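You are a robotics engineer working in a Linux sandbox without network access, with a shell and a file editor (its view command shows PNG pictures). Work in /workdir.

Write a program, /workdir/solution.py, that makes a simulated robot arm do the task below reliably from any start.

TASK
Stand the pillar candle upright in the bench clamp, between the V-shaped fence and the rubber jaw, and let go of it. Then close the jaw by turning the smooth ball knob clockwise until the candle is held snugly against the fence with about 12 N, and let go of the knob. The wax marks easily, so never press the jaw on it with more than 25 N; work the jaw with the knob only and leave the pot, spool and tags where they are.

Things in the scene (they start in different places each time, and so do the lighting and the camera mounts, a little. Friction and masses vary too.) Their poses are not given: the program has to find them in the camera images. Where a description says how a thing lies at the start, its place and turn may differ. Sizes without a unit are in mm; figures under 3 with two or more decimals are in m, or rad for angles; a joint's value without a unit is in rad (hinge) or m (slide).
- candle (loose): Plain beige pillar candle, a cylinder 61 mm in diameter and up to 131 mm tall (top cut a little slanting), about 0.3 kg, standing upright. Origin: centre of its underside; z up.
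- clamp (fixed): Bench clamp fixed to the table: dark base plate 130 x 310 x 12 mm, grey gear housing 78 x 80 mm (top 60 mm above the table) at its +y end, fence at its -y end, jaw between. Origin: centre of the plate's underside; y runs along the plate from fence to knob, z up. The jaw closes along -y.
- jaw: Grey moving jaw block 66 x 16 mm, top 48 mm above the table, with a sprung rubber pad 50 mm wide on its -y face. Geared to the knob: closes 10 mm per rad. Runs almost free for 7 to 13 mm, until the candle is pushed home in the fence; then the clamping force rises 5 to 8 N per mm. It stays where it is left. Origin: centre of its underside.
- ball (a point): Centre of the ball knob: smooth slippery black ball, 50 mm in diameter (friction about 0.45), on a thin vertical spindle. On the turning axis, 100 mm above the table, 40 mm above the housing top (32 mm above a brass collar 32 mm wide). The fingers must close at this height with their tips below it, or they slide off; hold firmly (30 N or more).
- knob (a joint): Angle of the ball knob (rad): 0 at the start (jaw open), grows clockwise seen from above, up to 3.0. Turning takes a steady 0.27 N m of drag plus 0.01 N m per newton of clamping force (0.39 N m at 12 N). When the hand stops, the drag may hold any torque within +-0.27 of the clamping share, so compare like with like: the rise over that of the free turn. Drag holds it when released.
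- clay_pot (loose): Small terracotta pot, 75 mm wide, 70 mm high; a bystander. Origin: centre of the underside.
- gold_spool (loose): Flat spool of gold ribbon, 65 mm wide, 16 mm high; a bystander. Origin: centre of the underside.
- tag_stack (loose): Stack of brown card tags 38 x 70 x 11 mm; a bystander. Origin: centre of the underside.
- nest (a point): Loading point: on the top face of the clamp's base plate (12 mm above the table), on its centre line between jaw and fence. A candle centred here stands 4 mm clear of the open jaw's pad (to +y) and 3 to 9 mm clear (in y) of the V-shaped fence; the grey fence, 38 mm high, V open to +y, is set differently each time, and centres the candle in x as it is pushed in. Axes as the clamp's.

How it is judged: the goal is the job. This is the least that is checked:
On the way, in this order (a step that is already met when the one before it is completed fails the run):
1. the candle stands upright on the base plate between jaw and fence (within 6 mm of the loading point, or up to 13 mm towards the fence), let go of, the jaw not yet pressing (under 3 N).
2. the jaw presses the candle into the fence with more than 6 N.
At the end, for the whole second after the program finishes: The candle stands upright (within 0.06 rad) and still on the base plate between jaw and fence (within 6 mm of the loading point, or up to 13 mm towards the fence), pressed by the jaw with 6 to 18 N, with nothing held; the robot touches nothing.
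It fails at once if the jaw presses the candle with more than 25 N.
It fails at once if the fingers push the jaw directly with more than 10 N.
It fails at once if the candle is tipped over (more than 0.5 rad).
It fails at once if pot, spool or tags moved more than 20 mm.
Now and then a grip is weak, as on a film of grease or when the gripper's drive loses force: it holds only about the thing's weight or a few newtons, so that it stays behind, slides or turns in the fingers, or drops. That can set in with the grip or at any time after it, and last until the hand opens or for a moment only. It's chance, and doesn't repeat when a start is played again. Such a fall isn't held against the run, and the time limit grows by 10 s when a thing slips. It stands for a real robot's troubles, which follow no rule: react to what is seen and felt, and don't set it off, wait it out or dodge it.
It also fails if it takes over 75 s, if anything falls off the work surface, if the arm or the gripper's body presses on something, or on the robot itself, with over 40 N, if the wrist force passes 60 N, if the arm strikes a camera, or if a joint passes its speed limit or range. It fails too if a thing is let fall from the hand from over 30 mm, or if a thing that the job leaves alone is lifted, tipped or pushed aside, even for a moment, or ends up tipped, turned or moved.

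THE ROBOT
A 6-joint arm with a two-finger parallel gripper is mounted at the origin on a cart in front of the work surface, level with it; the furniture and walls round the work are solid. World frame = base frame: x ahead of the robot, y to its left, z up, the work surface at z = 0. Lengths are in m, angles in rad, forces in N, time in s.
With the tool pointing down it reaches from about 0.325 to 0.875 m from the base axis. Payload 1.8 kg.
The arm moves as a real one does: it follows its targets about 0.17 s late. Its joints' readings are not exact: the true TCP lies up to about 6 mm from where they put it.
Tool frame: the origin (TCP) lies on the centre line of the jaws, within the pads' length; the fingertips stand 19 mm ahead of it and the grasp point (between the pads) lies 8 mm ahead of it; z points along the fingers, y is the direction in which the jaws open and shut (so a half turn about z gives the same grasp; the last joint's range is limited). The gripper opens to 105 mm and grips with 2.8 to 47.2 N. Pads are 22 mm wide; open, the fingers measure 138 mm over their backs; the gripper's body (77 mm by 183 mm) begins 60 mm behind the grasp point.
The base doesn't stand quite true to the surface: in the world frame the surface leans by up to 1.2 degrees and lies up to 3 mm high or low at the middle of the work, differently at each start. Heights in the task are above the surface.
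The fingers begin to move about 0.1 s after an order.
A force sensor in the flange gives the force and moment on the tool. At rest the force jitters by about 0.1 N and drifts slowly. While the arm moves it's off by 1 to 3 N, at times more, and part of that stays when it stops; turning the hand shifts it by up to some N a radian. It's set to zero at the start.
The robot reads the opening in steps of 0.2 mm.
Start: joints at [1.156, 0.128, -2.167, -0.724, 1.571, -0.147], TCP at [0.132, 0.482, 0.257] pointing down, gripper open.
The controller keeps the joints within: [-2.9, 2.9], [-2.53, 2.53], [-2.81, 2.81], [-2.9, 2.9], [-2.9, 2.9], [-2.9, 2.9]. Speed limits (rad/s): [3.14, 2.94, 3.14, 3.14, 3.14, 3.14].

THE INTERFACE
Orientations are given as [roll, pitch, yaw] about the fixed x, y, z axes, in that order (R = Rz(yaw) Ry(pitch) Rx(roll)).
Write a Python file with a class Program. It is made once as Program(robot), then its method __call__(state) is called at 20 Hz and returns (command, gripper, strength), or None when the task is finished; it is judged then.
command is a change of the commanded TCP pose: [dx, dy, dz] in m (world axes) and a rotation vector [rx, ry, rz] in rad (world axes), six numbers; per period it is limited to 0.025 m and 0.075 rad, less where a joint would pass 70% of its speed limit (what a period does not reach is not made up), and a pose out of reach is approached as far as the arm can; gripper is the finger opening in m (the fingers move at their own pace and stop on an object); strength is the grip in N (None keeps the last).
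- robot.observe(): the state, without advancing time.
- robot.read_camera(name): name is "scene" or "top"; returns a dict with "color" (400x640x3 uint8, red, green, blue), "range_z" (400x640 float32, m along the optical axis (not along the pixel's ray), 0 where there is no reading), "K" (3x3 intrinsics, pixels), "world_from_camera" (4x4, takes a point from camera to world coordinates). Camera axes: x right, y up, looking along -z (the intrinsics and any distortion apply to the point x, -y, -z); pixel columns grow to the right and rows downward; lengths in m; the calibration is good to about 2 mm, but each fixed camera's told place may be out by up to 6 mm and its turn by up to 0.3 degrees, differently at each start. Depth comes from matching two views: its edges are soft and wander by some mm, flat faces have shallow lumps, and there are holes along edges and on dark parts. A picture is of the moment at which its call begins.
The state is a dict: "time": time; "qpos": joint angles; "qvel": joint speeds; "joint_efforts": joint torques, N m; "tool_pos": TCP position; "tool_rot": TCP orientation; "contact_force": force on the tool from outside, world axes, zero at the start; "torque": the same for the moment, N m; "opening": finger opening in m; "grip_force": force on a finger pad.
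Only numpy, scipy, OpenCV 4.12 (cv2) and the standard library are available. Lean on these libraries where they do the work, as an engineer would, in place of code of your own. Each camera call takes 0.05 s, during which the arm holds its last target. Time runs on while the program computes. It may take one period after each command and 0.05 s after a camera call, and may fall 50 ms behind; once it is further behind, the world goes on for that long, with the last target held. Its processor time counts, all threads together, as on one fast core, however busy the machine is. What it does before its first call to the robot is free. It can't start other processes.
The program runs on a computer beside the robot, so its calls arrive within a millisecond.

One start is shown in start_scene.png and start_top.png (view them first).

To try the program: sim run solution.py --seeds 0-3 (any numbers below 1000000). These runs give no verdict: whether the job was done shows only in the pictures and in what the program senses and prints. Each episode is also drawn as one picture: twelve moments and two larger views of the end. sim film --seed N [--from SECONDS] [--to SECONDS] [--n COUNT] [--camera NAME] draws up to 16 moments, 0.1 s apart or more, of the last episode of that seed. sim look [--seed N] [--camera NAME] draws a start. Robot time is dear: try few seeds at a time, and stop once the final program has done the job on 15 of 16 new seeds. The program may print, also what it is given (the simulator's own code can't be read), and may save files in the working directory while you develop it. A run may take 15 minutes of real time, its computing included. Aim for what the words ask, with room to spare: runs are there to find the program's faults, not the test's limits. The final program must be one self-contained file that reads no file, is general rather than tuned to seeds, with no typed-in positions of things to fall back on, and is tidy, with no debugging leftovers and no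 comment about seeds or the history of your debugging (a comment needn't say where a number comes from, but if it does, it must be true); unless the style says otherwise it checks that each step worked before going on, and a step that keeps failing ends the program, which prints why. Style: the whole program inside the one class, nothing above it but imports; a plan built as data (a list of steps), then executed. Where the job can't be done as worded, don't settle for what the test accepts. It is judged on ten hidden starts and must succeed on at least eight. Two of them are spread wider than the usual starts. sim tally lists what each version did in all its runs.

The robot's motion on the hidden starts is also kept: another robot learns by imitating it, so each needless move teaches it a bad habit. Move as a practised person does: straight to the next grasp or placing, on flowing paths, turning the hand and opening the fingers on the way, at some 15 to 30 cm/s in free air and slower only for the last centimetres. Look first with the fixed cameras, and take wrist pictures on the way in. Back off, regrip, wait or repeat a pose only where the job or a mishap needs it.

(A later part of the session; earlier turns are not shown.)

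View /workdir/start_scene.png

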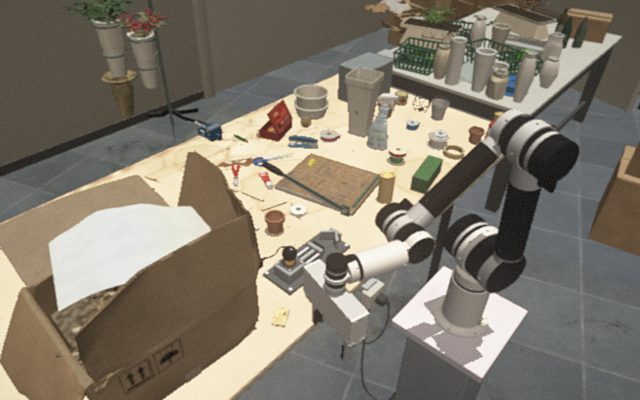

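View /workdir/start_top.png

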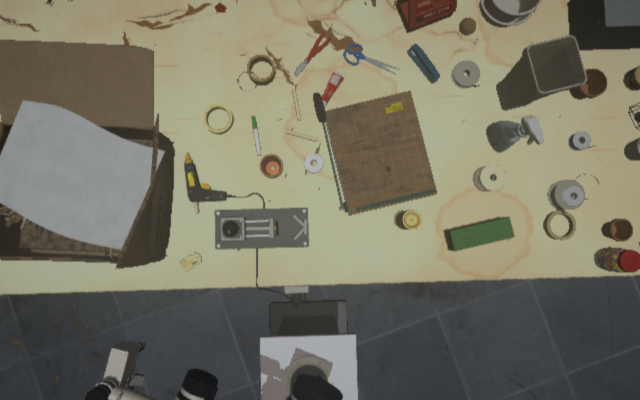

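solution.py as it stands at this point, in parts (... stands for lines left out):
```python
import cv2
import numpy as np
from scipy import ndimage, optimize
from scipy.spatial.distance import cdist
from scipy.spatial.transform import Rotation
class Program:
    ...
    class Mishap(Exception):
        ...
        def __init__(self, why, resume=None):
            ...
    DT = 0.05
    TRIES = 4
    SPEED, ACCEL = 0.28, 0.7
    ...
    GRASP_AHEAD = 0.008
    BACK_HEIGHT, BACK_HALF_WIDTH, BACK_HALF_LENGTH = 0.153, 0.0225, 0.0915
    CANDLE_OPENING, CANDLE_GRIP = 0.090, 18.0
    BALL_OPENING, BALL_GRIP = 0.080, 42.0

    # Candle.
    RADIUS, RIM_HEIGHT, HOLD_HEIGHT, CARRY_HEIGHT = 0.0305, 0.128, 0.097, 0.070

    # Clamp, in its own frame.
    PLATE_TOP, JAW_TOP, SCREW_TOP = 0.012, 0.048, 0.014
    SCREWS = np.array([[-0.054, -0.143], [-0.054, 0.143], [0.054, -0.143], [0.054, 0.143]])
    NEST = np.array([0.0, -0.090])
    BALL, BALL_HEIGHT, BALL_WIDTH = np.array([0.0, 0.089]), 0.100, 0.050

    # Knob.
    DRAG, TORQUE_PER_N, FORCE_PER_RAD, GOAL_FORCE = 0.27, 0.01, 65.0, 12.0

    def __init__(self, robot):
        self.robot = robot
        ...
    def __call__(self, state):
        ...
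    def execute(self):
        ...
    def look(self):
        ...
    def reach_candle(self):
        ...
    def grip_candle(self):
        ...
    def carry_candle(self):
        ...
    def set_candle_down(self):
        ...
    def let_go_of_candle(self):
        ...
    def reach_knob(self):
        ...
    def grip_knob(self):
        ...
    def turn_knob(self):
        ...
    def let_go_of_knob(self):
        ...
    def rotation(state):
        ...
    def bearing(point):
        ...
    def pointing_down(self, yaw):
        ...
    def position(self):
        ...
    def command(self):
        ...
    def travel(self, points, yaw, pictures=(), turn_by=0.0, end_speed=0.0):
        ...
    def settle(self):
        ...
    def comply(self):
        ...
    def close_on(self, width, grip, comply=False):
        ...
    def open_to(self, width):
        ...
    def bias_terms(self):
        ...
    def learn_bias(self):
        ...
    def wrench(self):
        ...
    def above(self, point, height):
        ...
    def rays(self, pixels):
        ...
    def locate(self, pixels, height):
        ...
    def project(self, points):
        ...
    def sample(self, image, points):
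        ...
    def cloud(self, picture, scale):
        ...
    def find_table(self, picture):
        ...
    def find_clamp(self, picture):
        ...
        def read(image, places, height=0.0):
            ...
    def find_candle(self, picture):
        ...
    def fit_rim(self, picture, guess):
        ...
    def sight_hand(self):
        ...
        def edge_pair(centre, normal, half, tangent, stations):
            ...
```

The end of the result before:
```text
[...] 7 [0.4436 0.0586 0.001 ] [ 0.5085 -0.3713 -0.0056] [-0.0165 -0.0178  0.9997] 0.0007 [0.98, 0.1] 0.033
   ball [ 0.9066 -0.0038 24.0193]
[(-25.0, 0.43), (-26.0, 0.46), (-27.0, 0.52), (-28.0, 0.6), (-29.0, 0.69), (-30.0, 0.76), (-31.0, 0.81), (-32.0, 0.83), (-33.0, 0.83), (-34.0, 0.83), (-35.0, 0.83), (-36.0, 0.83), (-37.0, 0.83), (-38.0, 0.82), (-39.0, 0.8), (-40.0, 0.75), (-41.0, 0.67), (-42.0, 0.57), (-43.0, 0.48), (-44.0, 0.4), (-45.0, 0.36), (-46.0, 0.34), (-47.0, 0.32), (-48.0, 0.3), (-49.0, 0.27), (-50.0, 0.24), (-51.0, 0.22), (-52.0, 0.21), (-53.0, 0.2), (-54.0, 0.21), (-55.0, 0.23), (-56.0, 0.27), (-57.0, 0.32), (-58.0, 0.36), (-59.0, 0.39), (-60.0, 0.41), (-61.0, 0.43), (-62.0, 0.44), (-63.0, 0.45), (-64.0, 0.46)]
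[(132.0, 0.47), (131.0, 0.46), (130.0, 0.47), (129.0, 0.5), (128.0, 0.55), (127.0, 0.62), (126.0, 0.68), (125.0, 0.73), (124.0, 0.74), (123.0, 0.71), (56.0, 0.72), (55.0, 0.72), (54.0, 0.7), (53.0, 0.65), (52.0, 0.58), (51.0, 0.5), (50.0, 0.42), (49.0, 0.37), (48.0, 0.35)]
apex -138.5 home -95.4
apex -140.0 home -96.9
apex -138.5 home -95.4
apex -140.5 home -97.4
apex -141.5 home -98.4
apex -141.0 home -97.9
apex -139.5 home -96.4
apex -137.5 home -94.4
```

```bash
cd /workdir; sed -i 's/np.array(\[0.0, -0.090\])/np.array([0.0, -0.091])/; s/np.array(\[0.0, 0.089\])/np.array([0.0, 0.090])/' solution.py
cat > tail.py <<'E'

import pickle, time
Base=Program
class Program(Base):
    def __init__(s,robot):
        super().__init__(robot); s.log=[]; s.cur=''; s.pics=[]
        def wrap(n,f):
            def g():
                s.cur=n; yield from f()
            return n,g
        s.plan=[wrap(*x[:2])+tuple(x[2:]) for x in s.plan]
    def sight_hand(s):
        p=super().sight_hand(); s.pics.append((s.cur,s.state,p['color'],s.seen_shift.copy())); return p
    def __call__(s,st):
        out=super().__call__(st)
        s.log.append(dict(st,step=s.cur,goal=s.goal.copy(),pos=s.position(),yaw=s.yaw,w=s.wrench(),shift=s.shift.copy(),cmd_o=s.opening))
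        if out is None:
            fn='/workdir/data/r_%d.pkl'%time.time_ns()
            pickle.dump(dict(log=s.log,pics=s.pics,v={k:v for k,v in vars(s).items() if isinstance(v,(np.ndarray,float))},end=[s.robot.read_camera(n) for n in('top','scene')]),open(fn,'wb'));print(fn)
        return out
E
cat > run.sh <<'E'
cat solution.py tail.py $2 > dev.py
sim run dev.py --seeds $1 > out.txt
awk '/^seed [0-9]+:/{s=$2;sub(":","",s)} /data\/r_/{system("mv "$1" data/run"s".pkl");next} !/drawn|printed:/{sub(/\(forces.*limit\)/,"");print}' out.txt
E
cat > show.py <<'E'
import pickle,sys,numpy as np
np.set_printoptions(suppress=True,linewidth=200,floatmode='fixed')
d=pickle.load(open(f'data/run{sys.argv[1]}.pkl','rb'));a,b,k=map(float,sys.argv[2:5])
for n,st,_,s in d['pics']:print(n,st['time'],(s*1e3).round(1))
print({n:d['v'][n].round(4) for n in('nest','ball','candle','in_hand','up') if n in d['v']})
f=lambda v,n:' '.join('%6.*f'%(n,x) for x in v)
for l in [l for l in d['log'] if a<=l['time']<=b][::int(k)]:
    print('%5.2f %-9s'%(l['time'],l['step'][:9]),f(l['pos']*1e3,1),'|',f((l['goal']-l['pos'])*1e3,1),'| %.3f |'%l['tool_rot'][2],f(l['w'][:3],1),f(l['w'][3:],3),'| %.1f %.1f'%(l['opening']*1e3,l['grip_force']))
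E
bash run.sh 0; python3 show.py 0 3.8 30 1
```

```text
seed 0: ran (17.45 s)
  peaks : {'wrist_N': 13.62, 'joint_speed': 0.19}
    Done: the candle is clamped with about 12.3 N.
1 run
reach candle 2.9 [ 3.30000000 -0.40000000  0.00000000]
reach candle 3.85 [ 1.60000000 -0.40000000  0.00000000]
grip candle 5.1 [ 1.40000000 -0.60000000  0.00000000]
carry candle 6.9 [2.30000000 0.70000000 0.00000000]
reach knob 10.5 [ 3.40000000 -0.50000000  0.00000000]
{'nest': array([ 0.46980000, -0.06730000, -0.00060000]), 'ball': array([0.52260000, 0.10580000, 0.00150000]), 'candle': array([ 0.50440000, -0.38030000, -0.00420000]), 'in_hand': array([-0.00080000,  0.00000000,  0.10720000]), 'up': array([-0.00250000, -0.01160000,  0.99990000])}
 3.80 reach can  536.3 -275.9  206.0 |  -16.6  -57.2   -9.6 | -0.424 |    0.6    0.0    0.5 -0.005  0.002 -0.010 | 90.0 0.0
 3.85 reach can  532.0 -289.4  205.3 |  -19.0  -64.7  -16.8 | -0.450 |    0.7    0.2    0.3 -0.009 -0.011  0.010 | 90.0 0.0
 3.95 reach can  524.2 -314.5  203.4 |  -13.8  -47.8  -20.5 | -0.498 |   -0.2    0.2   -0.3 -0.061  0.012  0.007 | 90.0 0.0
 4.00 reach can  520.7 -324.7  201.8 |  -12.5  -44.2  -25.4 | -0.518 |   -0.7    1.5    0.2  0.043 -0.011  0.015 | 90.0 0.0
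 4.05 reach can  516.9 -335.4  198.6 |  -10.4  -38.7  -29.8 | -0.541 |    0.4    0.1    0.8 -0.010 -0.005  0.003 | 90.0 0.0
 4.10 reach can  513.1 -345.7  193.6 |   -7.8  -32.3  -33.5 | -0.564 |    0.1   -0.8    0.1 -0.040  0.009 -0.002 | 90.0 0.0
 4.15 reach can  510.2 -355.0  187.8 |   -5.7  -25.7  -37.7 | -0.585 |   -0.1   -0.6   -0.0 -0.041  0.000 -0.005 | 90.0 0.0
 4.20 reach can  507.9 -362.7  181.1 |   -3.8  -19.2  -42.0 | -0.605 |    0.5   -0.8    1.0 -0.031 -0.002  0.014 | 90.0 0.0
 4.25 reach can  506.1 -368.7  173.5 |   -2.0  -13.2  -45.1 | -0.620 |    0.2   -0.7    0.8 -0.052 -0.018  0.000 | 90.0 0.0
 4.30 reach can  505.0 -373.4  165.2 |   -0.9   -8.4  -45.7 | -0.631 |    0.1   -0.3    0.2 -0.045  0.004 -0.001 | 90.0 0.0
 4.35 reach can  504.8 -377.1  156.6 |   -0.7   -4.5  -44.3 | -0.637 |   -0.1   -0.8   -0.6 -0.059  0.003 -0.005 | 90.0 0.0
 4.40 reach can  505.3 -379.9  147.7 |   -1.2   -1.7  -40.9 | -0.641 |   -0.8    0.4    0.1 -0.035  0.004 -0.006 | 90.0 0.0
 4.45 reach can  506.0 -381.8  138.9 |   -1.9    0.2  -35.7 | -0.643 |    0.5    0.5   -0.8 -0.034 -0.018  0.002 | 90.0 0.0
 4.50 reach can  506.3 -382.6  130.2 |   -2.2    1.0  -28.6 | -0.644 |    0.5   -0.0   -0.6 -0.036 -0.027 -0.008 | 90.0 0.0
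 4.55 reach can  506.1 -382.5  122.2 |   -1.9    1.0  -21.4 | -0.644 |    0.7    1.0   -1.0 -0.008 -0.031 -0.011 | 90.0 0.0
 4.60 reach can  505.8 -382.3  115.8 |   -1.6    0.8  -15.0 | -0.645 |    0.5    0.7   -0.7 -0.001 -0.005 -0.012 | 90.0 0.0
 4.65 reach can  505.5 -382.0  111.1 |   -1.4    0.5  -10.3 | -0.646 |    0.5    0.4   -0.9 -0.013 -0.004 -0.017 | 90.0 0.0
 4.70 reach can  505.3 -381.8  107.9 |   -1.2    0.3   -7.1 | -0.646 |   -0.1    0.2   -0.3  0.001 -0.037  0.013 | 90.0 0.0
 4.75 reach can  505.2 -381.7  106.0 |   -1.1    0.1   -5.2 | -0.646 |    0.1   -0.3    0.0 -0.006 -0.031 -0.004 | 90.0 0.0
 4.80 reach can  505.2 -381.7  105.2 |   -1.0    0.1   -4.4 | -0.647 |    0.2    0.3   -0.6 -0.002  0.008 -0.003 | 90.0 0.0
 4.85 reach can  505.2 -381.7  104.8 |   -1.0    0.1   -4.0 | -0.647 |    0.2   -0.1   -0.3 -0.016 -0.019  0.008 | 90.0 0.0
 4.90 reach can  505.2 -381.7  104.6 |   -1.0    0.1   -3.8 | -0.647 |    0.2    0.3   -0.2 -0.012 -0.018 -0.001 | 90.0 0.0
 4.95 reach can  505.1 -381.6  104.3 |   -1.0    0.1   -3.5 | -0.647 |    0.3    0.5   -0.2 -0.012 -0.011 -0.008 | 90.0 0.0
 5.00 reach can  505.0 -381.6  103.9 |   -0.9   -0.0   -3.1 | -0.647 |   -0.0    0.2   -0.0 -0.017 -0.018 -0.001 | 90.0 0.0
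 5.05 reach can  504.9 -381.4  103.5 |   -0.8   -0.1   -2.7 | -0.648 |   -0.2    0.1   -0.0 -0.010 -0.026 -0.002 | 90.0 0.0
 5.10 grip cand  504.7 -381.4  103.0 |   -0.6   -0.2   -2.2 | -0.648 |   -0.1    0.1   -0.4 -0.031 -0.002 -0.006 | 90.0 0.0
 5.20 grip cand  504.5 -381.3  102.4 |   -0.4   -0.3   -1.6 | -0.648 |   -0.2    0.0   -0.4 -0.017 -0.010 -0.006 | 90.0 0.0
 5.25 grip cand  504.5 -381.3  102.2 |   -0.3   -0.3   -1.4 | -0.648 |   -0.2   -0.5   -0.0 -0.025 -0.024  0.002 | 90.0 0.0
 5.30 grip cand  504.3 -381.4  102.1 |   -0.2   -0.2   -1.2 | -0.648 |    0.2    0.3   -0.3 -0.021 -0.019  0.002 | 85.8 0.0
 5.35 grip cand  504.3 -381.3  101.9 |   -0.1   -0.2   -1.1 | -0.648 |    0.3    0.5    0.4 -0.008 -0.012  0.001 | 78.2 0.0
 5.40 grip cand  504.2 -381.3  101.9 |   -0.1   -0.2   -1.1 | -0.648 |   -0.1    0.4   -0.3 -0.018 -0.029  0.003 | 69.3 0.0
 5.45 carry can  504.2 -381.4  101.9 |   -0.1   -0.2    0.2 | -0.648 |    2.8    2.3   -1.6  0.466 -0.524 -0.010 | 61.1 18.2
 5.50 carry can  504.2 -381.4  101.9 |   -0.1   -0.2    2.5 | -0.648 |   -0.4    0.2    0.1  0.037 -0.021  0.007 | 61.1 18.0
 5.55 carry can  504.2 -381.4  101.9 |   -0.1   -0.2    6.8 | -0.648 |    0.1    0.2    0.7  0.052 -0.047  0.001 | 61.1 18.0
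 5.60 carry can  504.2 -381.4  101.9 |   -0.1   -0.3   12.9 | -0.648 |   -0.2   -0.1    0.1  0.063 -0.041  0.007 | 61.1 18.0
 5.65 carry can  504.2 -381.4  101.9 |   -0.1   -0.4   20.8 | -0.648 |   -0.1    0.3   -0.1  0.039 -0.063 -0.008 | 61.1 18.0
 5.70 carry can  503.6 -380.9  102.0 |    0.4   -0.6   29.7 | -0.642 |    0.3   -0.2   -3.8 -0.089 -0.072  0.003 | 61.1 18.0
 5.75 carry can  502.4 -379.7  103.4 |    1.4    0.1   36.3 | -0.635 |    0.2    0.0   -5.0  0.014 -0.009  0.003 | 61.1 18.0
 5.80 carry can  501.6 -378.9  108.1 |    1.8    2.7   38.7 | -0.626 |    0.2    0.4   -5.1 -0.007  0.007  0.019 | 61.1 18.0
 5.85 carry can  501.2 -378.5  115.4 |    1.7    7.3   37.8 | -0.616 |    0.3   -0.0   -4.7 -0.010 -0.027  0.001 | 61.1 18.0
 5.90 carry can  500.9 -378.3  124.0 |    1.2   13.8   34.7 | -0.606 |   -0.1   -0.9   -3.2 -0.027 -0.000 -0.015 | 61.1 18.0
 5.95 carry can  500.8 -378.1  133.1 |    0.3   22.5   30.4 | -0.596 |    1.1    0.2   -3.4 -0.001 -0.014 -0.002 | 61.1 18.0
 6.00 carry can  500.7 -377.8  142.4 |   -0.8   33.3   25.2 | -0.588 |    1.1   -0.8   -2.0 -0.209 -0.010 -0.008 | 61.1 18.0
 6.05 carry can  500.1 -374.8  150.1 |   -1.6   43.3   20.5 | -0.577 |    0.2   -1.4   -2.4 -0.191 -0.042  0.001 | 61.1 18.0
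 6.10 carry can  499.1 -368.8  156.0 |   -2.1   51.1   16.4 | -0.565 |    0.4   -0.3   -2.5 -0.147 -0.012 -0.001 | 61.1 18.0
 6.15 carry can  498.0 -360.4  160.8 |   -2.6   56.6   12.5 | -0.549 |   -0.1   -0.7   -2.7 -0.120 -0.015 -0.007 | 61.1 18.0
 6.20 carry can  496.9 -350.0  164.7 |   -2.9   60.0    9.0 | -0.532 |    0.1   -1.0   -2.2 -0.132 -0.057  0.002 | 61.1 18.0
 6.25 carry can  495.2 -337.6  167.2 |   -2.7   61.6    7.0 | -0.513 |   -0.6   -0.9   -2.3 -0.082 -0.027 -0.004 | 61.1 18.0
 6.30 carry can  493.2 -324.0  168.4 |   -2.2   61.9    6.1 | -0.493 |   -1.4   -1.0   -3.7 -0.003  0.029 -0.001 | 61.1 18.0
 6.35 carry can  491.8 -310.4  169.8 |   -2.3   62.2    5.2 | -0.472 |   -0.5   -0.4   -2.5 -0.028 -0.015 -0.002 | 61.1 18.0
 6.40 carry can  490.6 -296.8  170.9 |   -2.6   62.5    4.5 | -0.451 |   -0.4   -0.2   -3.9 -0.029 -0.025  0.000 | 61.1 18.0
 6.45 carry can  489.3 -283.1  171.6 |   -2.8   62.7    4.2 | -0.430 |   -0.2    0.3   -3.6 -0.022 -0.016  0.010 | 61.1 18.0
 6.50 carry can  487.9 -269.2  172.1 |   -2.9   62.7    4.2 | -0.409 |   -1.2   -0.3   -3.9 -0.029 -0.000  0.011 | 61.1 18.0
 6.55 carry can  486.5 -255.3  172.5 |   -3.1   62.8    4.2 | -0.388 |   -1.3   -1.1   -3.7  0.003 -0.011 -0.008 | 61.1 18.0
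 6.60 carry can  485.1 -241.4  173.0 |   -3.2   62.8    4.2 | -0.367 |   -0.5   -0.9   -3.6 -0.015 -0.020  0.008 | 61.1 18.0
 6.65 carry can  483.8 -227.6  173.4 |   -3.3   62.8    4.2 | -0.345 |    0.7   -0.6   -3.8 -0.017 -0.007 -0.002 | 61.1 18.0
 6.70 carry can  482.4 -213.7  173.9 |   -3.4   62.9    4.1 | -0.324 |    1.4   -0.3   -2.6 -0.003 -0.022  0.007 | 61.1 18.0
 6.75 carry can  481.1 -199.8  174.4 |   -3.6   62.9    4.0 | -0.303 |    0.1   -0.4   -3.0 -0.006 -0.015  0.007 | 61.1 18.0
 6.80 carry can  479.7 -185.9  174.9 |   -3.7   63.0    3.6 | -0.281 |   -0.5   -0.5   -3.5 -0.016 -0.015  0.005 | 61.1 18.0
 6.85 carry can  478.4 -172.1  175.4 |   -3.8   62.2    2.8 | -0.258 |    1.1   -0.5   -2.2 -0.015 -0.019  0.008 | 61.1 18.0
 6.90 carry can  477.3 -157.7  175.9 |   -5.0   69.0    0.8 | -0.235 |   -0.8   -0.6   -1.5 -0.010 -0.003 -0.012 | 61.1 18.0
 7.00 carry can  474.9 -131.4  176.5 |   -3.5   50.5   -1.3 | -0.196 |   -0.4    1.2   -3.0  0.125  0.022  0.010 | 61.1 18.0
 7.05 carry can  474.1 -120.6  176.7 |   -3.3   45.6   -3.4 | -0.182 |   -0.0   -1.5   -2.2 -0.091 -0.019  0.004 | 61.1 18.0
 7.10 carry can  473.1 -109.3  176.3 |   -2.7   38.1   -5.2 | -0.171 |    0.2    0.6   -2.2  0.024 -0.002  0.007 | 61.1 18.0
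 7.15 carry can  471.8  -98.7  175.3 |   -1.6   29.2   -7.2 | -0.162 |    0.1    1.0   -2.2  0.086  0.020 -0.002 | 61.1 18.0
 7.20 carry can  470.8  -89.9  174.0 |   -0.5   20.5   -9.8 | -0.156 |   -0.4    1.0   -3.4  0.118  0.016  0.011 | 61.1 18.0
 7.25 carry can  470.2  -83.2  173.3 |    0.0   13.8  -11.9 | -0.153 |   -0.7    0.7   -4.5  0.081  0.043  0.001 | 61.1 18.0
 7.30 carry can  470.6  -78.4  173.2 |   -0.3    9.1  -12.6 | -0.150 |   -0.3    0.3   -2.9  0.069  0.021  0.007 | 61.1 18.0
 7.35 set candl  471.1  -75.3  172.0 |   -0.8    6.0  -13.0 | -0.147 |    0.5    0.5   -1.6  0.058 -0.008 -0.004 | 61.1 18.0
 7.40 set candl  471.0  -73.3  169.2 |   -0.8    4.0  -11.7 | -0.146 |   -0.0    0.1   -2.0  0.029 -0.013 -0.001 | 61.1 18.0
 7.45 set candl  470.5  -72.0  165.7 |   -0.3    2.7   -9.7 | -0.145 |   -0.1    0.3   -3.2  0.024  0.008 -0.009 | 61.1 18.0
 7.50 set candl  470.1  -71.1  162.6 |    0.2    1.9   -8.0 | -0.145 |   -0.1    0.0   -3.1  0.017  0.000 -0.004 | 61.1 18.0
 7.55 set candl  470.0  -70.4  160.3 |    0.2    1.2   -7.2 | -0.145 |    0.1    0.3   -3.1  0.026  0.009  0.011 | 61.1 18.0
 7.60 set candl  470.1  -70.1  158.5 |    0.2    0.8   -6.9 | -0.144 |   -0.1    0.0   -3.3  0.001 -0.008 -0.007 | 61.1 18.0
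 7.65 set candl  470.2  -69.8  157.0 |    0.1    0.6   -6.9 | -0.144 |   -0.2   -0.3   -3.0  0.001 -0.001 -0.002 | 61.1 18.0
 7.70 set candl  470.3  -69.6  155.7 |   -0.1    0.5   -7.1 | -0.144 |   -0.2    0.1   -3.1  0.014  0.007  0.002 | 61.1 18.0
 7.75 set candl  470.4  -69.4  154.3 |   -0.2    0.2   -7.2 | -0.143 |   -0.5   -0.1   -3.1 -0.037  0.006 -0.016 | 61.1 18.0
 7.80 set candl  470.5  -69.2  152.9 |   -0.2    0.0   -7.3 | -0.143 |    0.2    0.4   -2.9  0.006 -0.005  0.004 | 61.1 18.0
 7.85 set candl  470.5  -69.0  151.4 |   -0.2   -0.1   -7.3 | -0.143 |    0.0   -0.1   -2.9  0.015 -0.008 -0.004 | 61.1 18.0
 7.90 set candl  470.5  -68.9  149.8 |   -0.2   -0.2   -7.3 | -0.143 |   -0.2    0.4   -2.8  0.002  0.008  0.009 | 61.1 18.0
 7.95 set candl  470.5  -68.9  148.3 |   -0.2   -0.2   -7.2 | -0.143 |   -0.2    0.1   -2.9 -0.005  0.005 -0.015 | 61.1 18.0
 8.00 set candl  470.5  -68.8  146.8 |   -0.2   -0.3   -7.2 | -0.143 |   -0.4   -0.0   -2.9 -0.002  0.010 -0.002 | 61.1 18.0
 8.05 set candl  470.5  -68.7  145.2 |   -0.2   -0.3   -7.1 | -0.142 |   -0.0    0.5   -3.3  0.012  0.005 -0.013 | 61.1 18.0
 8.10 set candl  470.5  -68.7  143.7 |   -0.2   -0.3   -8.1 | -0.142 |    0.2    0.5   -2.6  0.005  0.005  0.013 | 61.1 18.0
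 8.15 set candl  470.5  -68.7  142.2 |   -0.2   -0.3   -9.1 | -0.142 |   -0.4    0.0   -2.8  0.001  0.003 -0.008 | 61.1 18.0
 8.20 set candl  470.6  -68.7  140.7 |   -0.3   -0.3  -10.1 | -0.142 |   -0.3   -0.1   -2.8 -0.017  0.023 -0.007 | 61.1 18.0
 8.25 set candl  470.7  -68.7  139.0 |   -0.4   -0.3  -10.7 | -0.142 |   -0.2   -0.6   -2.4 -0.016  0.002 -0.004 | 61.1 18.0
 8.30 set candl  470.7  -68.7  136.9 |   -0.4   -0.3  -10.3 | -0.142 |    0.2   -0.2   -2.8 -0.007  0.008  0.003 | 61.1 18.0
 8.35 set candl  470.7  -68.6  134.5 |   -0.4   -0.3   -9.2 | -0.142 |   -0.6   -0.7   -2.2 -0.013 -0.002 -0.006 | 61.1 18.0
 8.40 set candl  470.6  -68.5  132.0 |   -0.2   -0.4   -7.5 | -0.142 |   -0.3   -0.3   -2.7 -0.009  0.015 -0.003 | 61.1 18.0
 8.45 set candl  470.4  -68.5  129.5 |   -0.0   -0.4   -5.8 | -0.142 |   -0.4    0.1   -2.7 -0.006  0.007 -0.003 | 61.1 18.0
 8.50 set candl  470.2  -68.4  127.5 |    0.1   -0.5   -4.4 | -0.142 |    0.2    0.2   -3.3  0.001  0.012 -0.004 | 61.1 18.0
 8.55 set candl  470.2  -68.4  126.0 |    0.2   -0.5   -3.5 | -0.142 |   -0.3   -0.0   -3.5 -0.000  0.004 -0.000 | 61.1 18.0
 8.60 set candl  470.2  -68.4  125.0 |    0.1   -0.5   -3.1 | -0.142 |   -0.1   -0.2   -3.2  0.002  0.007 -0.011 | 61.1 18.0
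 8.65 set candl  470.3  -68.4  124.4 |    0.0   -0.5   -3.1 | -0.142 |   -0.1   -0.6   -3.4  0.003  0.007  0.004 | 61.1 18.0
 8.70 set candl  470.5  -68.4  124.0 |   -0.1   -0.4   -3.3 | -0.142 |   -0.1   -0.2   -3.0 -0.005  0.001  0.009 | 61.1 18.0
 8.75 set candl  470.6  -68.4  123.6 |   -0.2   -0.4   -3.5 | -0.142 |   -0.1   -0.0   -3.1  0.001 -0.014  0.007 | 61.1 18.0
 8.80 set candl  470.7  -68.5  123.2 |   -0.3   -0.4   -3.7 | -0.142 |    0.0   -0.1   -2.9 -0.004  0.008 -0.001 | 61.1 18.0
 8.85 set candl  470.7  -68.5  122.7 |   -0.3   -0.4   -3.7 | -0.142 |   -0.2    0.1   -3.2 -0.006  0.008  0.000 | 61.1 18.0
 8.90 set candl  470.7  -68.5  122.0 |   -0.3   -0.4   -3.7 | -0.142 |   -0.4   -0.2   -3.2  0.011  0.003 -0.013 | 61.1 18.0
 8.95 set candl  470.7  -68.4  121.4 |   -0.3   -0.5   -3.7 | -0.142 |   -0.9   -0.1   -2.9 -0.002  0.017  0.010 | 61.1 18.0
 9.00 set candl  470.7  -68.3  120.7 |   -0.3   -0.5   -3.6 | -0.142 |   -0.4   -0.4   -2.8 -0.006  0.012  0.000 | 61.1 18.0
 9.05 set candl  470.6  -68.3  120.0 |   -0.3   -0.5   -3.5 | -0.142 |   -0.5   -0.6   -3.1 -0.005  0.006  0.004 | 61.1 18.0
 9.10 set candl  470.6  -68.3  119.4 |   -0.3   -0.5   -3.5 | -0.142 |   -0.5   -0.0   -3.0 -0.017  0.030 -0.011 | 61.1 18.0
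 9.15 set candl  470.6  -68.3  118.8 |   -0.3   -0.5   -3.4 | -0.142 |   -0.2   -0.3   -2.9 -0.005  0.008  0.003 | 61.1 18.0
 9.20 let go of  470.9  -68.4  118.4 |   -0.5   -0.5   -0.0 | -0.142 |   -0.9   -0.3    2.8  0.118  0.150  0.019 | 61.1 18.0
 9.25 let go of  471.4  -68.5  118.4 |   -1.1   -0.3    0.0 | -0.142 |   -1.9    0.2    6.9  0.293  0.316  0.032 | 61.1 18.0
 9.30 let go of  471.6  -68.6  118.4 |   -1.3   -0.3    0.0 | -0.142 |   -2.4    0.3    9.7  0.371  0.443  0.034 | 61.1 18.0
 9.35 let go of  471.5  -68.6  118.3 |   -1.1   -0.3    0.2 | -0.142 |    0.2   -0.2    0.6 -0.009 -0.003 -0.008 | 65.1 0.0
 9.40 let go of  471.5  -68.5  118.2 |   -1.1   -0.3    0.2 | -0.142 |   -0.0   -0.3    0.1  0.007  0.002 -0.006 | 72.8 0.0
 9.45 reach kno  471.4  -68.6  118.2 |   -1.1   -0.3    1.6 | -0.142 |   -0.2   -0.1    0.1 -0.020  0.011 -0.003 | 81.8 0.0
 9.50 reach kno  471.0  -68.4  117.7 |   -0.7   -0.5    4.2 | -0.142 |   -0.4   -0.1   -0.2 -0.008 -0.005 -0.008 | 87.0 0.0
 9.55 reach kno  470.5  -68.2  117.2 |   -0.1   -0.7    9.1 | -0.142 |   -0.1   -0.1   -0.2 -0.002 -0.008  0.008 | 89.0 0.0
 9.60 reach kno  469.9  -68.1  117.3 |    0.4   -1.0   15.1 | -0.142 |    0.2   -0.4    0.2 -0.016 -0.008  0.001 | 89.6 0.0
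 9.65 reach kno  469.3  -67.8  118.3 |    1.0   -1.2   22.0 | -0.138 |    0.2   -0.9   -0.1 -0.019 -0.001 -0.007 | 89.8 0.0
< truncated lines 126-132 >
...  -60.6  158.2 |   12.5   29.0   20.7 | -0.026 |   -0.3    0.0   -0.3 -0.069  0.009  0.010 | 90.0 0.0
10.05 reach kno  470.7  -55.9  164.2 |   14.7   37.1   16.4 | -0.005 |   -0.5    0.0   -0.0 -0.038  0.013 -0.002 | 90.0 0.0
10.10 reach kno  472.9  -49.5  169.2 |   16.6   44.1   11.9 | 0.020 |    0.2   -1.1    0.5 -0.049  0.029 -0.004 | 90.0 0.0
10.15 reach kno  475.5  -41.2  173.3 |   17.9   49.2    7.6 | 0.047 |   -0.3    0.0   -0.3 -0.054  0.008  0.015 | 90.0 0.0
10.20 reach kno  478.7  -31.1  176.4 |   18.7   52.5    3.9 | 0.079 |   -0.8   -0.2   -0.2 -0.052  0.044  0.002 | 90.0 0.0
10.25 reach kno  482.3  -19.7  178.4 |   19.2   54.5    1.1 | 0.113 |   -1.5   -0.3    0.1 -0.035 -0.009  0.003 | 90.0 0.0
10.30 reach kno  486.2   -7.4  180.7 |   19.3   55.5   -2.6 | 0.150 |   -0.1   -1.2    0.9 -0.025  0.019 -0.006 | 90.0 0.0
10.35 reach kno  490.5    5.4  182.7 |   18.9   55.9   -7.2 | 0.187 |   -0.1   -1.6   -0.1 -0.010  0.026 -0.001 | 90.0 0.0
10.40 reach kno  494.7   18.4  183.5 |   18.2   54.7  -11.8 | 0.225 |   -0.6    0.1    1.1  0.010  0.010  0.009 | 90.0 0.0
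10.45 reach kno  498.8   31.6  183.1 |   17.1   51.2  -16.0 | 0.263 |   -0.4    0.5   -0.0  0.008  0.003 -0.002 | 90.0 0.0
10.50 reach kno  503.0   44.2  181.6 |   16.8   52.0  -25.9 | 0.301 |    0.4   -0.6    1.9  0.016 -0.006  0.011 | 85.8 0.0
10.60 reach kno  508.2   67.0  174.0 |   12.9   33.3  -25.1 | 0.369 |    1.0   -0.1    0.7  0.041 -0.033 -0.021 | 80.8 0.0
10.65 reach kno  510.1   75.5  169.8 |   11.8   27.5  -28.5 | 0.396 |    0.2   -0.9    0.9  0.004  0.008  0.001 | 80.2 0.0
10.70 reach kno  513.0   83.7  165.5 |    9.2   20.5  -33.0 | 0.425 |    1.1   -0.5    1.9  0.016 -0.013  0.006 | 80.0 0.0
10.75 reach kno  515.3   90.8  159.7 |    7.0   13.6  -35.8 | 0.450 |   -0.2   -0.6    1.4  0.050 -0.008  0.019 | 80.0 0.0
10.80 reach kno  516.6   96.3  152.4 |    5.7    8.1  -35.5 | 0.469 |   -0.6   -0.7    0.5  0.054 -0.031 -0.002 | 80.0 0.0
10.85 reach kno  517.5  100.1  144.5 |    4.8    4.5  -32.7 | 0.481 |   -0.6   -0.3   -0.6  0.051  0.015 -0.000 | 80.0 0.0
10.90 reach kno  518.7  102.4  136.8 |    3.6    2.2  -28.3 | 0.487 |    0.7   -0.2   -0.1  0.014  0.000 -0.008 | 80.0 0.0
10.95 reach kno  519.8  103.7  129.3 |    2.5    0.9  -22.2 | 0.491 |    0.8   -0.4   -0.2  0.003 -0.011 -0.004 | 80.0 0.0
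11.00 reach kno  520.6  104.4  122.7 |    1.7    0.2  -16.2 | 0.493 |    0.4   -0.1   -0.8  0.012 -0.010 -0.001 | 80.0 0.0
11.05 reach kno  521.1  104.7  117.3 |    1.2   -0.2  -10.8 | 0.494 |    0.7    0.0   -0.3 -0.004  0.001 -0.005 | 80.0 0.0
11.10 reach kno  521.7  104.9  113.7 |    0.6   -0.3   -7.2 | 0.495 |   -0.1   -0.9   -0.5 -0.008 -0.007 -0.001 | 80.0 0.0
11.15 reach kno  522.2  105.0  111.5 |    0.1   -0.4   -5.0 | 0.496 |   -0.4   -0.1   -0.6  0.000  0.006  0.007 | 80.0 0.0
11.20 reach kno  522.7  105.0  110.5 |   -0.4   -0.4   -4.0 | 0.496 |   -0.2    0.0   -0.3 -0.008  0.012 -0.004 | 80.0 0.0
11.25 reach kno  523.1  105.1  110.1 |   -0.8   -0.5   -3.6 | 0.496 |   -0.2   -0.3   -0.1  0.005  0.002  0.003 | 80.0 0.0
11.30 reach kno  523.4  105.1  110.0 |   -1.1   -0.5   -3.5 | 0.497 |   -0.3   -0.4    0.2 -0.001  0.019 -0.003 | 80.0 0.0
11.35 reach kno  523.6  105.1  110.0 |   -1.3   -0.5   -3.5 | 0.497 |   -0.4   -0.2    0.0  0.012  0.016  0.005 | 80.0 0.0
11.40 reach kno  523.7  105.1  109.9 |   -1.4   -0.5   -3.4 | 0.497 |   -0.5   -0.3    0.5 -0.013  0.004  0.006 | 80.0 0.0
11.45 reach kno  523.6  105.1  109.6 |   -1.3   -0.5   -3.1 | 0.497 |   -0.0   -0.1    0.2 -0.005 -0.022 -0.001 | 80.0 0.0
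11.50 reach kno  523.1  105.1  109.0 |   -0.8   -0.5   -2.4 | 0.497 |   -0.4   -0.1   -0.5 -0.017  0.014  0.018 | 80.0 0.0
11.55 grip knob  522.6  105.1  108.4 |   -0.3   -0.5   -1.9 | 0.497 |    0.1    0.2    0.2 -0.005  0.021 -0.003 | 80.0 0.0
11.60 grip knob  522.5  105.1  108.0 |   -0.2   -0.5   -1.5 | 0.497 |   -0.3   -0.1    0.1  0.006  0.006 -0.016 | 80.0 0.0
11.65 grip knob  522.5  105.1  107.8 |   -0.2   -0.5   -1.3 | 0.497 |   -0.0    0.2    0.5  0.006 -0.004  0.004 | 80.0 0.0
11.70 grip knob  522.4  105.1  107.6 |   -0.1   -0.5   -1.1 | 0.497 |   -0.1   -0.2   -0.1  0.001  0.011  0.006 | 75.8 0.0
11.75 grip knob  522.4  105.1  107.5 |   -0.1   -0.5   -1.0 | 0.497 |    0.2   -0.4    0.3  0.010 -0.010  0.011 | 68.1 0.0
11.80 grip knob  522.4  105.1  107.5 |   -0.1   -0.5   -1.0 | 0.497 |    0.3    0.0    0.4  0.006 -0.005 -0.003 | 59.3 0.0
11.85 grip knob  522.4  105.1  107.4 |   -0.1   -0.5   -0.9 | 0.497 |   -0.1   -0.1    0.3 -0.011 -0.004 -0.003 | 50.0 0.1
11.90 turn knob  522.4  105.0  107.4 |   -0.1   -0.5   -0.9 | 0.497 |    1.0   -2.2   -0.1 -0.340 -0.134  0.003 | 49.0 42.0
11.95 turn knob  522.5  105.0  107.4 |   -0.2   -0.5   -0.9 | 0.497 |    0.5   -2.4    0.2 -0.389 -0.058  0.001 | 49.0 42.0
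12.00 turn knob  522.4  105.1  107.4 |   -0.1   -0.6   -0.9 | 0.497 |    0.3   -2.2    0.8 -0.384 -0.025  0.016 | 49.0 42.0
12.05 turn knob  522.4  105.1  107.4 |   -0.1   -0.6   -0.9 | 0.496 |    0.1   -2.4    0.4 -0.423 -0.039  0.296 | 49.0 42.0
12.10 turn knob  522.4  105.1  107.4 |   -0.1   -0.6   -0.9 | 0.485 |    0.4   -3.0    0.3 -0.489 -0.080  0.277 | 49.0 42.0
12.15 turn knob  522.5  105.0  107.4 |   -0.2   -0.6   -0.9 | 0.470 |    1.0   -3.4    0.6 -0.585 -0.100  0.257 | 49.0 42.0
12.20 turn knob  522.5  105.0  107.4 |   -0.2   -0.7   -0.9 | 0.453 |    0.8   -4.0    0.9 -0.708 -0.131  0.276 | 49.0 42.0
12.25 turn knob  522.5  105.0  107.4 |   -0.2   -0.7   -0.9 | 0.433 |    0.8   -2.9    0.5 -0.593 -0.135  0.265 | 49.0 42.0
12.30 turn knob  522.5  104.9  107.5 |   -0.2   -0.7   -1.0 | 0.412 |    0.6   -3.5   -0.2 -0.709 -0.207  0.267 | 49.0 42.0
12.35 turn knob  522.5  104.9  107.5 |   -0.2   -0.7   -0.9 | 0.391 |    1.5   -4.1   -0.1 -0.842 -0.243  0.277 | 49.0 42.0
12.40 turn knob  522.5  104.9  107.5 |   -0.2   -0.8   -1.0 | 0.369 |    0.9   -3.7   -0.4 -0.759 -0.272  0.274 | 49.0 42.0
12.45 turn knob  522.5  104.9  107.5 |   -0.2   -0.8   -0.9 | 0.347 |    1.1   -4.6   -0.1 -0.906 -0.325  0.269 | 49.0 42.0
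12.50 turn knob  522.5  104.8  107.4 |   -0.2   -0.8   -0.9 | 0.325 |    2.2   -3.8   -0.3 -0.804 -0.370  0.262 | 49.0 42.0
12.55 turn knob  522.5  104.8  107.5 |   -0.2   -0.9   -1.0 | 0.303 |    2.0   -4.5   -0.2 -0.963 -0.388  0.268 | 49.0 42.0
12.60 turn knob  522.6  104.7  107.5 |   -0.2   -0.9   -1.0 | 0.280 |    2.7   -4.0   -0.5 -0.853 -0.427  0.278 | 49.0 42.0
12.65 turn knob  522.6  104.7  107.5 |   -0.1   -0.9   -1.0 | 0.258 |    2.4   -4.9   -0.6 -1.015 -0.457  0.268 | 49.0 42.0
12.70 turn knob  522.6  104.7  107.5 |   -0.1   -1.0   -1.0 | 0.235 |    2.4   -4.8   -1.0 -0.918 -0.474  0.265 | 49.0 42.0
12.75 turn knob  522.6  104.6  107.5 |   -0.1   -1.0   -0.9 | 0.213 |    1.9   -5.4   -0.3 -1.071 -0.473  0.266 | 49.0 42.0
12.80 turn knob  522.6  104.6  107.4 |   -0.1   -1.1   -0.9 | 0.191 |    2.5   -4.4   -0.8 -0.992 -0.502  0.274 | 49.0 42.0
12.85 turn knob  522.6  104.6  107.4 |   -0.0   -1.1   -0.9 | 0.168 |    2.2   -5.6   -0.6 -1.141 -0.502  0.278 | 49.0 42.0
12.90 turn knob  522.6  104.5  107.4 |   -0.0   -1.2   -0.9 | 0.146 |    2.6   -5.0   -0.8 -1.075 -0.516  0.273 | 49.0 42.0
12.95 turn knob  522.6  104.5  107.5 |   -0.0   -1.2   -1.0 | 0.123 |    2.5   -6.2   -0.6 -1.203 -0.521  0.270 | 49.0 42.0
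13.00 turn knob  522.6  104.5  107.4 |    0.0   -1.3   -0.9 | 0.101 |    3.0   -5.9   -0.7 -1.134 -0.518  0.271 | 49.0 42.0
13.05 turn knob  522.6  104.4  107.4 |    0.1   -1.4   -0.9 | 0.079 |    2.8   -6.3   -0.5 -1.283 -0.524  0.269 | 49.0 42.0
13.10 turn knob  522.6  104.4  107.5 |    0.1   -1.4   -1.0 | 0.056 |    2.8   -5.5   -1.0 -1.248 -0.491  0.277 | 49.0 42.0
13.15 turn knob  522.6  104.4  107.4 |    0.2   -1.5   -0.9 | 0.034 |    3.1   -6.5   -0.6 -1.343 -0.497  0.264 | 49.0 42.0
13.20 turn knob  522.6  104.3  107.5 |    0.2   -1.6   -0.9 | 0.012 |    2.5   -6.4    0.1 -1.369 -0.454  0.261 | 49.0 42.0
13.25 turn knob  522.6  104.3  107.4 |    0.2   -1.6   -0.9 | -0.011 |    2.3   -6.6   -0.2 -1.431 -0.433  0.269 | 49.0 42.0
13.30 turn knob  522.6  104.3  107.5 |    0.2   -1.7   -0.9 | -0.033 |    2.4   -7.4   -0.7 -1.485 -0.400  0.266 | 49.0 42.0
13.35 turn knob  522.6  104.2  107.4 |    0.2   -1.8   -0.9 | -0.055 |    2.2   -6.9    0.4 -1.500 -0.359  0.270 | 49.0 42.0
13.40 turn knob  522.6  104.2  107.4 |    0.3   -1.9   -0.9 | -0.077 |    1.7   -7.4    0.2 -1.622 -0.300  0.277 | 49.0 42.0
13.45 turn knob  522.6  104.2  107.4 |    0.3   -2.0   -0.9 | -0.100 |    1.2   -6.5    1.0 -1.559 -0.276  0.268 | 49.0 42.0
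13.50 turn knob  522.6  104.1  107.4 |    0.3   -2.1   -0.9 | -0.122 |    1.2   -7.6    0.6 -1.718 -0.222  0.286 | 49.0 42.0
13.55 turn knob  522.6  104.1  107.4 |    0.3   -2.2   -0.9 | -0.144 |    1.0   -7.1    0.8 -1.628 -0.161  0.278 | 49.0 42.0
13.60 turn knob  522.6  104.1  107.4 |    0.3   -2.3   -0.9 | -0.167 |    0.7   -8.3    0.9 -1.809 -0.096  0.300 | 49.0 42.0
13.65 turn knob  522.6  104.0  107.4 |    0.3   -2.4   -0.9 | -0.189 |    0.2   -7.7    1.0 -1.703 -0.022  0.288 | 49.0 42.0
13.70 turn knob  522.6  104.0  107.4 |    0.3   -2.5   -0.9 | -0.211 |    0.3   -8.5    1.5 -1.885  0.051  0.288 | 49.0 42.0
13.75 turn knob  522.6  104.0  107.4 |    0.3   -2.6   -0.9 | -0.233 |   -0.4   -7.8    2.0 -1.792  0.121  0.300 | 49.0 42.0
13.80 turn knob  522.6  103.9  107.4 |    0.3   -2.7   -0.9 | -0.256 |   -1.0   -9.2    2.7 -1.955  0.206  0.289 | 49.0 42.0
13.85 turn knob  522.6  103.9  107.4 |    0.3   -2.8   -0.9 | -0.278 |   -1.4   -8.1    2.8 -1.859  0.302  0.296 | 49.0 42.0
13.90 turn knob  522.6  103.8  107.4 |    0.3   -3.0   -0.9 | -0.300 |   -2.2   -9.0    3.2 -2.000  0.420  0.292 | 49.0 42.0
13.95 turn knob  522.6  103.8  107.4 |    0.3   -3.1   -0.9 | -0.322 |   -3.1   -8.4    3.5 -1.952  0.527  0.293 | 49.0 42.0
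14.00 turn knob  522.5  103.8  107.4 |    0.2   -3.2   -0.9 | -0.345 |   -2.6   -8.8    4.2 -2.079  0.636  0.301 | 49.0 42.0
14.05 turn knob  522.6  103.8  107.4 |    0.2   -3.3   -0.9 | -0.367 |   -3.6   -8.6    4.1 -2.059  0.735  0.319 | 49.0 42.0
14.10 turn knob  522.5  103.7  107.4 |    0.1   -3.5   -0.9 | -0.389 |   -4.2   -9.2    5.3 -2.161  0.860  0.333 | 49.0 42.0
14.15 turn knob  522.5  103.7  107.4 |    0.0   -3.6   -0.9 | -0.411 |   -4.6   -9.3    5.1 -2.283  1.009  0.335 | 49.0 42.0
14.20 turn knob  522.5  103.7  107.4 |   -0.0   -3.7   -0.9 | -0.430 |   -4.9   -9.5    5.4 -2.218  1.138  0.355 | 49.0 42.0
14.25 turn knob  522.5  103.7  107.4 |   -0.0   -3.9   -0.9 | -0.446 |   -2.9   -9.9    6.4 -2.245  0.727  0.355 | 49.0 42.0
14.30 turn knob  522.4  103.6  107.4 |    0.0   -4.1   -0.8 | -0.458 |   -1.1   -9.8    6.9 -2.306  0.455  0.346 | 49.0 42.0
14.35 turn knob  522.4  103.6  107.4 |    0.0   -4.2   -0.9 | -0.468 |   -1.4   -9.8    7.0 -2.215  0.497  0.365 | 49.0 42.0
14.40 turn knob  522.4  103.6  107.4 |    0.0   -4.4   -0.9 | -0.477 |   -1.4  -10.0    6.9 -2.225  0.559  0.362 | 49.0 42.0
14.45 turn knob  522.4  103.6  107.4 |   -0.0   -4.5   -0.9 | -0.486 |   -2.2  -10.1    7.3 -2.283  0.631  0.374 | 49.0 42.0
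14.50 turn knob  522.4  103.6  107.4 |   -0.0   -4.7   -0.9 | -0.493 |   -2.3   -9.9    7.8 -2.335  0.697  0.369 | 49.0 42.0
14.55 turn knob  522.4  103.5  107.4 |   -0.0   -4.7   -0.9 | -0.501 |   -2.7  -10.4    7.8 -2.375  0.749  0.378 | 49.0 42.0
14.60 turn knob  522.4  103.5  107.4 |   -0.0   -4.7   -0.8 | -0.508 |   -2.8  -10.3    8.1 -2.437  0.809  0.379 | 49.0 42.0
14.65 turn knob  522.4  103.6  107.4 |    0.0   -4.7   -0.9 | -0.514 |   -0.7   -9.8    6.3 -2.255  0.394  0.384 | 49.0 42.0
14.70 turn knob  522.3  103.5  107.4 |    0.0   -4.7   -0.9 | -0.518 |    2.2   -9.6    3.8 -2.210 -0.078  0.400 | 49.0 42.0
14.75 turn knob  522.3  103.5  107.4 |    0.1   -4.7   -0.9 | -0.520 |    2.0   -9.6    3.4 -2.244 -0.106  0.389 | 49.0 42.0
14.80 turn knob  522.3  103.5  107.4 |    0.1   -4.7   -0.9 | -0.522 |    2.0   -9.7    3.3 -2.221 -0.074  0.395 | 49.0 42.0
14.85 let go of  522.3  103.5  107.4 |    0.1   -4.7   -0.9 | -0.523 |    2.1   -9.8    3.6 -2.253 -0.074  0.398 | 49.0 42.0
14.90 let go of  522.3  103.5  107.4 |    0.1   -4.6   -0.9 | -0.523 |    1.9   -9.7    3.5 -2.233 -0.091  0.402 | 49.0 42.0
14.95 let go of  522.4  103.5  107.4 |    0.0   -4.7   -0.9 | -0.524 |    2.0   -9.6    3.3 -2.264 -0.061  0.385 | 49.0 42.0
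15.00 let go of  522.1  104.1  107.3 |    0.3   -5.3   -0.7 | -0.525 |   -0.1    0.1   -0.4  0.008 -0.005 -0.003 | 53.1 0.0
15.05 let go of  521.8  104.2  107.1 |    0.6   -5.3   -0.6 | -0.526 |    0.2   -0.5    0.2 -0.025 -0.009  0.000 | 60.7 0.0
15.10 let go of  521.7  103.9  107.0 |    0.7   -5.1    0.8 | -0.527 |    0.1    0.8    0.2  0.023  0.003 -0.005 | 69.7 0.0
15.15 let go of  521.8  103.3  106.9 |    0.6   -4.5    3.1 | -0.528 |   -0.7    0.4   -0.0  0.004 -0.001  0.016 | 76.4 0.0
15.20 let go of  522.0  102.5  107.0 |    0.4   -3.7    7.4 | -0.530 |   -0.1   -0.1    0.2 -0.000 -0.009  0.009 | 78.8 0.0
15.25 let go of  522.1  101.7  107.0 |    0.2   -3.0   13.6 | -0.532 |    0.2    0.4    0.4 -0.008 -0.007 -0.000 | 79.6 0.0
15.30 let go of  522.1  101.0  107.2 |    0.2   -2.4   21.2 | -0.533 |    0.7    0.1    0.1  0.004 -0.062 -0.004 | 79.8 0.0
15.35 let go of  521.0  100.3  107.9 |    1.3   -1.8   30.1 | -0.535 |    0.4   -0.2   -1.0 -0.008 -0.035 -0.005 | 80.0 0.0
15.40 let go of  519.8   99.8  110.8 |    2.5   -1.5   37.8 | -0.536 |    0.2    0.1   -0.8 -0.005 -0.025  0.000 | 80.0 0.0
15.45 let go of  518.7   99.4  116.0 |    3.5   -1.2   41.6 | -0.536 |    0.8    0.8   -0.3 -0.009 -0.049 -0.002 | 80.0 0.0
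15.50 let go of  517.4   99.2  122.7 |    4.8   -1.0   42.1 | -0.537 |   -0.0   -0.3   -0.7 -0.016  0.012  0.013 | 80.0 0.0
15.55 let go of  517.0   99.0  131.2 |    5.3   -0.9   39.1 | -0.537 |   -0.3   -0.8   -1.4 -0.008 -0.023 -0.007 | 80.0 0.0
15.60 let go of  517.5   99.0  140.9 |    4.7   -0.9   33.1 | -0.537 |    0.6   -0.6    0.2  0.007 -0.013  0.007 | 80.0 0.0
15.65 let go of  518.2   98.9  150.5 |    4.0   -0.9   25.2 | -0.537 |    1.0   -1.0   -0.1 -0.007 -0.018  0.014 | 80.0 0.0
15.70 let go of  518.8   98.9  158.7 |    3.5   -0.8   17.8 | -0.537 |    0.1    0.3    0.8  0.021 -0.029  0.011 | 80.0 0.0
15.75 let go of  519.0   98.8  165.1 |    3.2   -0.8   11.4 | -0.537 |    0.9   -0.2    0.3  0.013 -0.023  0.007 | 80.0 0.0
15.80 let go of  519.2   98.8  169.5 |    3.0   -0.8    7.0 | -0.537 |   -0.0    0.5    0.2  0.018 -0.005  0.005 | 80.0 0.0
15.85 let go of  519.5   98.8  172.3 |    2.7   -0.7    4.2 | -0.538 |   -0.1    0.4    0.4  0.003  0.008  0.018 | 80.0 0.0
15.90 let go of  520.0   98.7  173.8 |    2.2   -0.6    2.7 | -0.538 |    0.2    0.3    0.0  0.004 -0.014  0.006 | 80.0 0.0
15.95 let go of  520.4   98.6  174.4 |    1.9   -0.6    2.1 | -0.538 |    0.2    0.7   -0.0  0.004 -0.017  0.015 | 80.0 0.0
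16.00 let go of  520.6   98.5  174.4 |    1.6   -0.5    2.1 | -0.538 |    0.2    0.4   -0.1  0.016 -0.018  0.004 | 80.0 0.0
16.05 let go of  520.8   98.5  174.5 |    1.4   -0.4    2.0 | -0.538 |   -0.2    0.3   -0.3  0.010 -0.010  0.008 | 80.0 0.0
```

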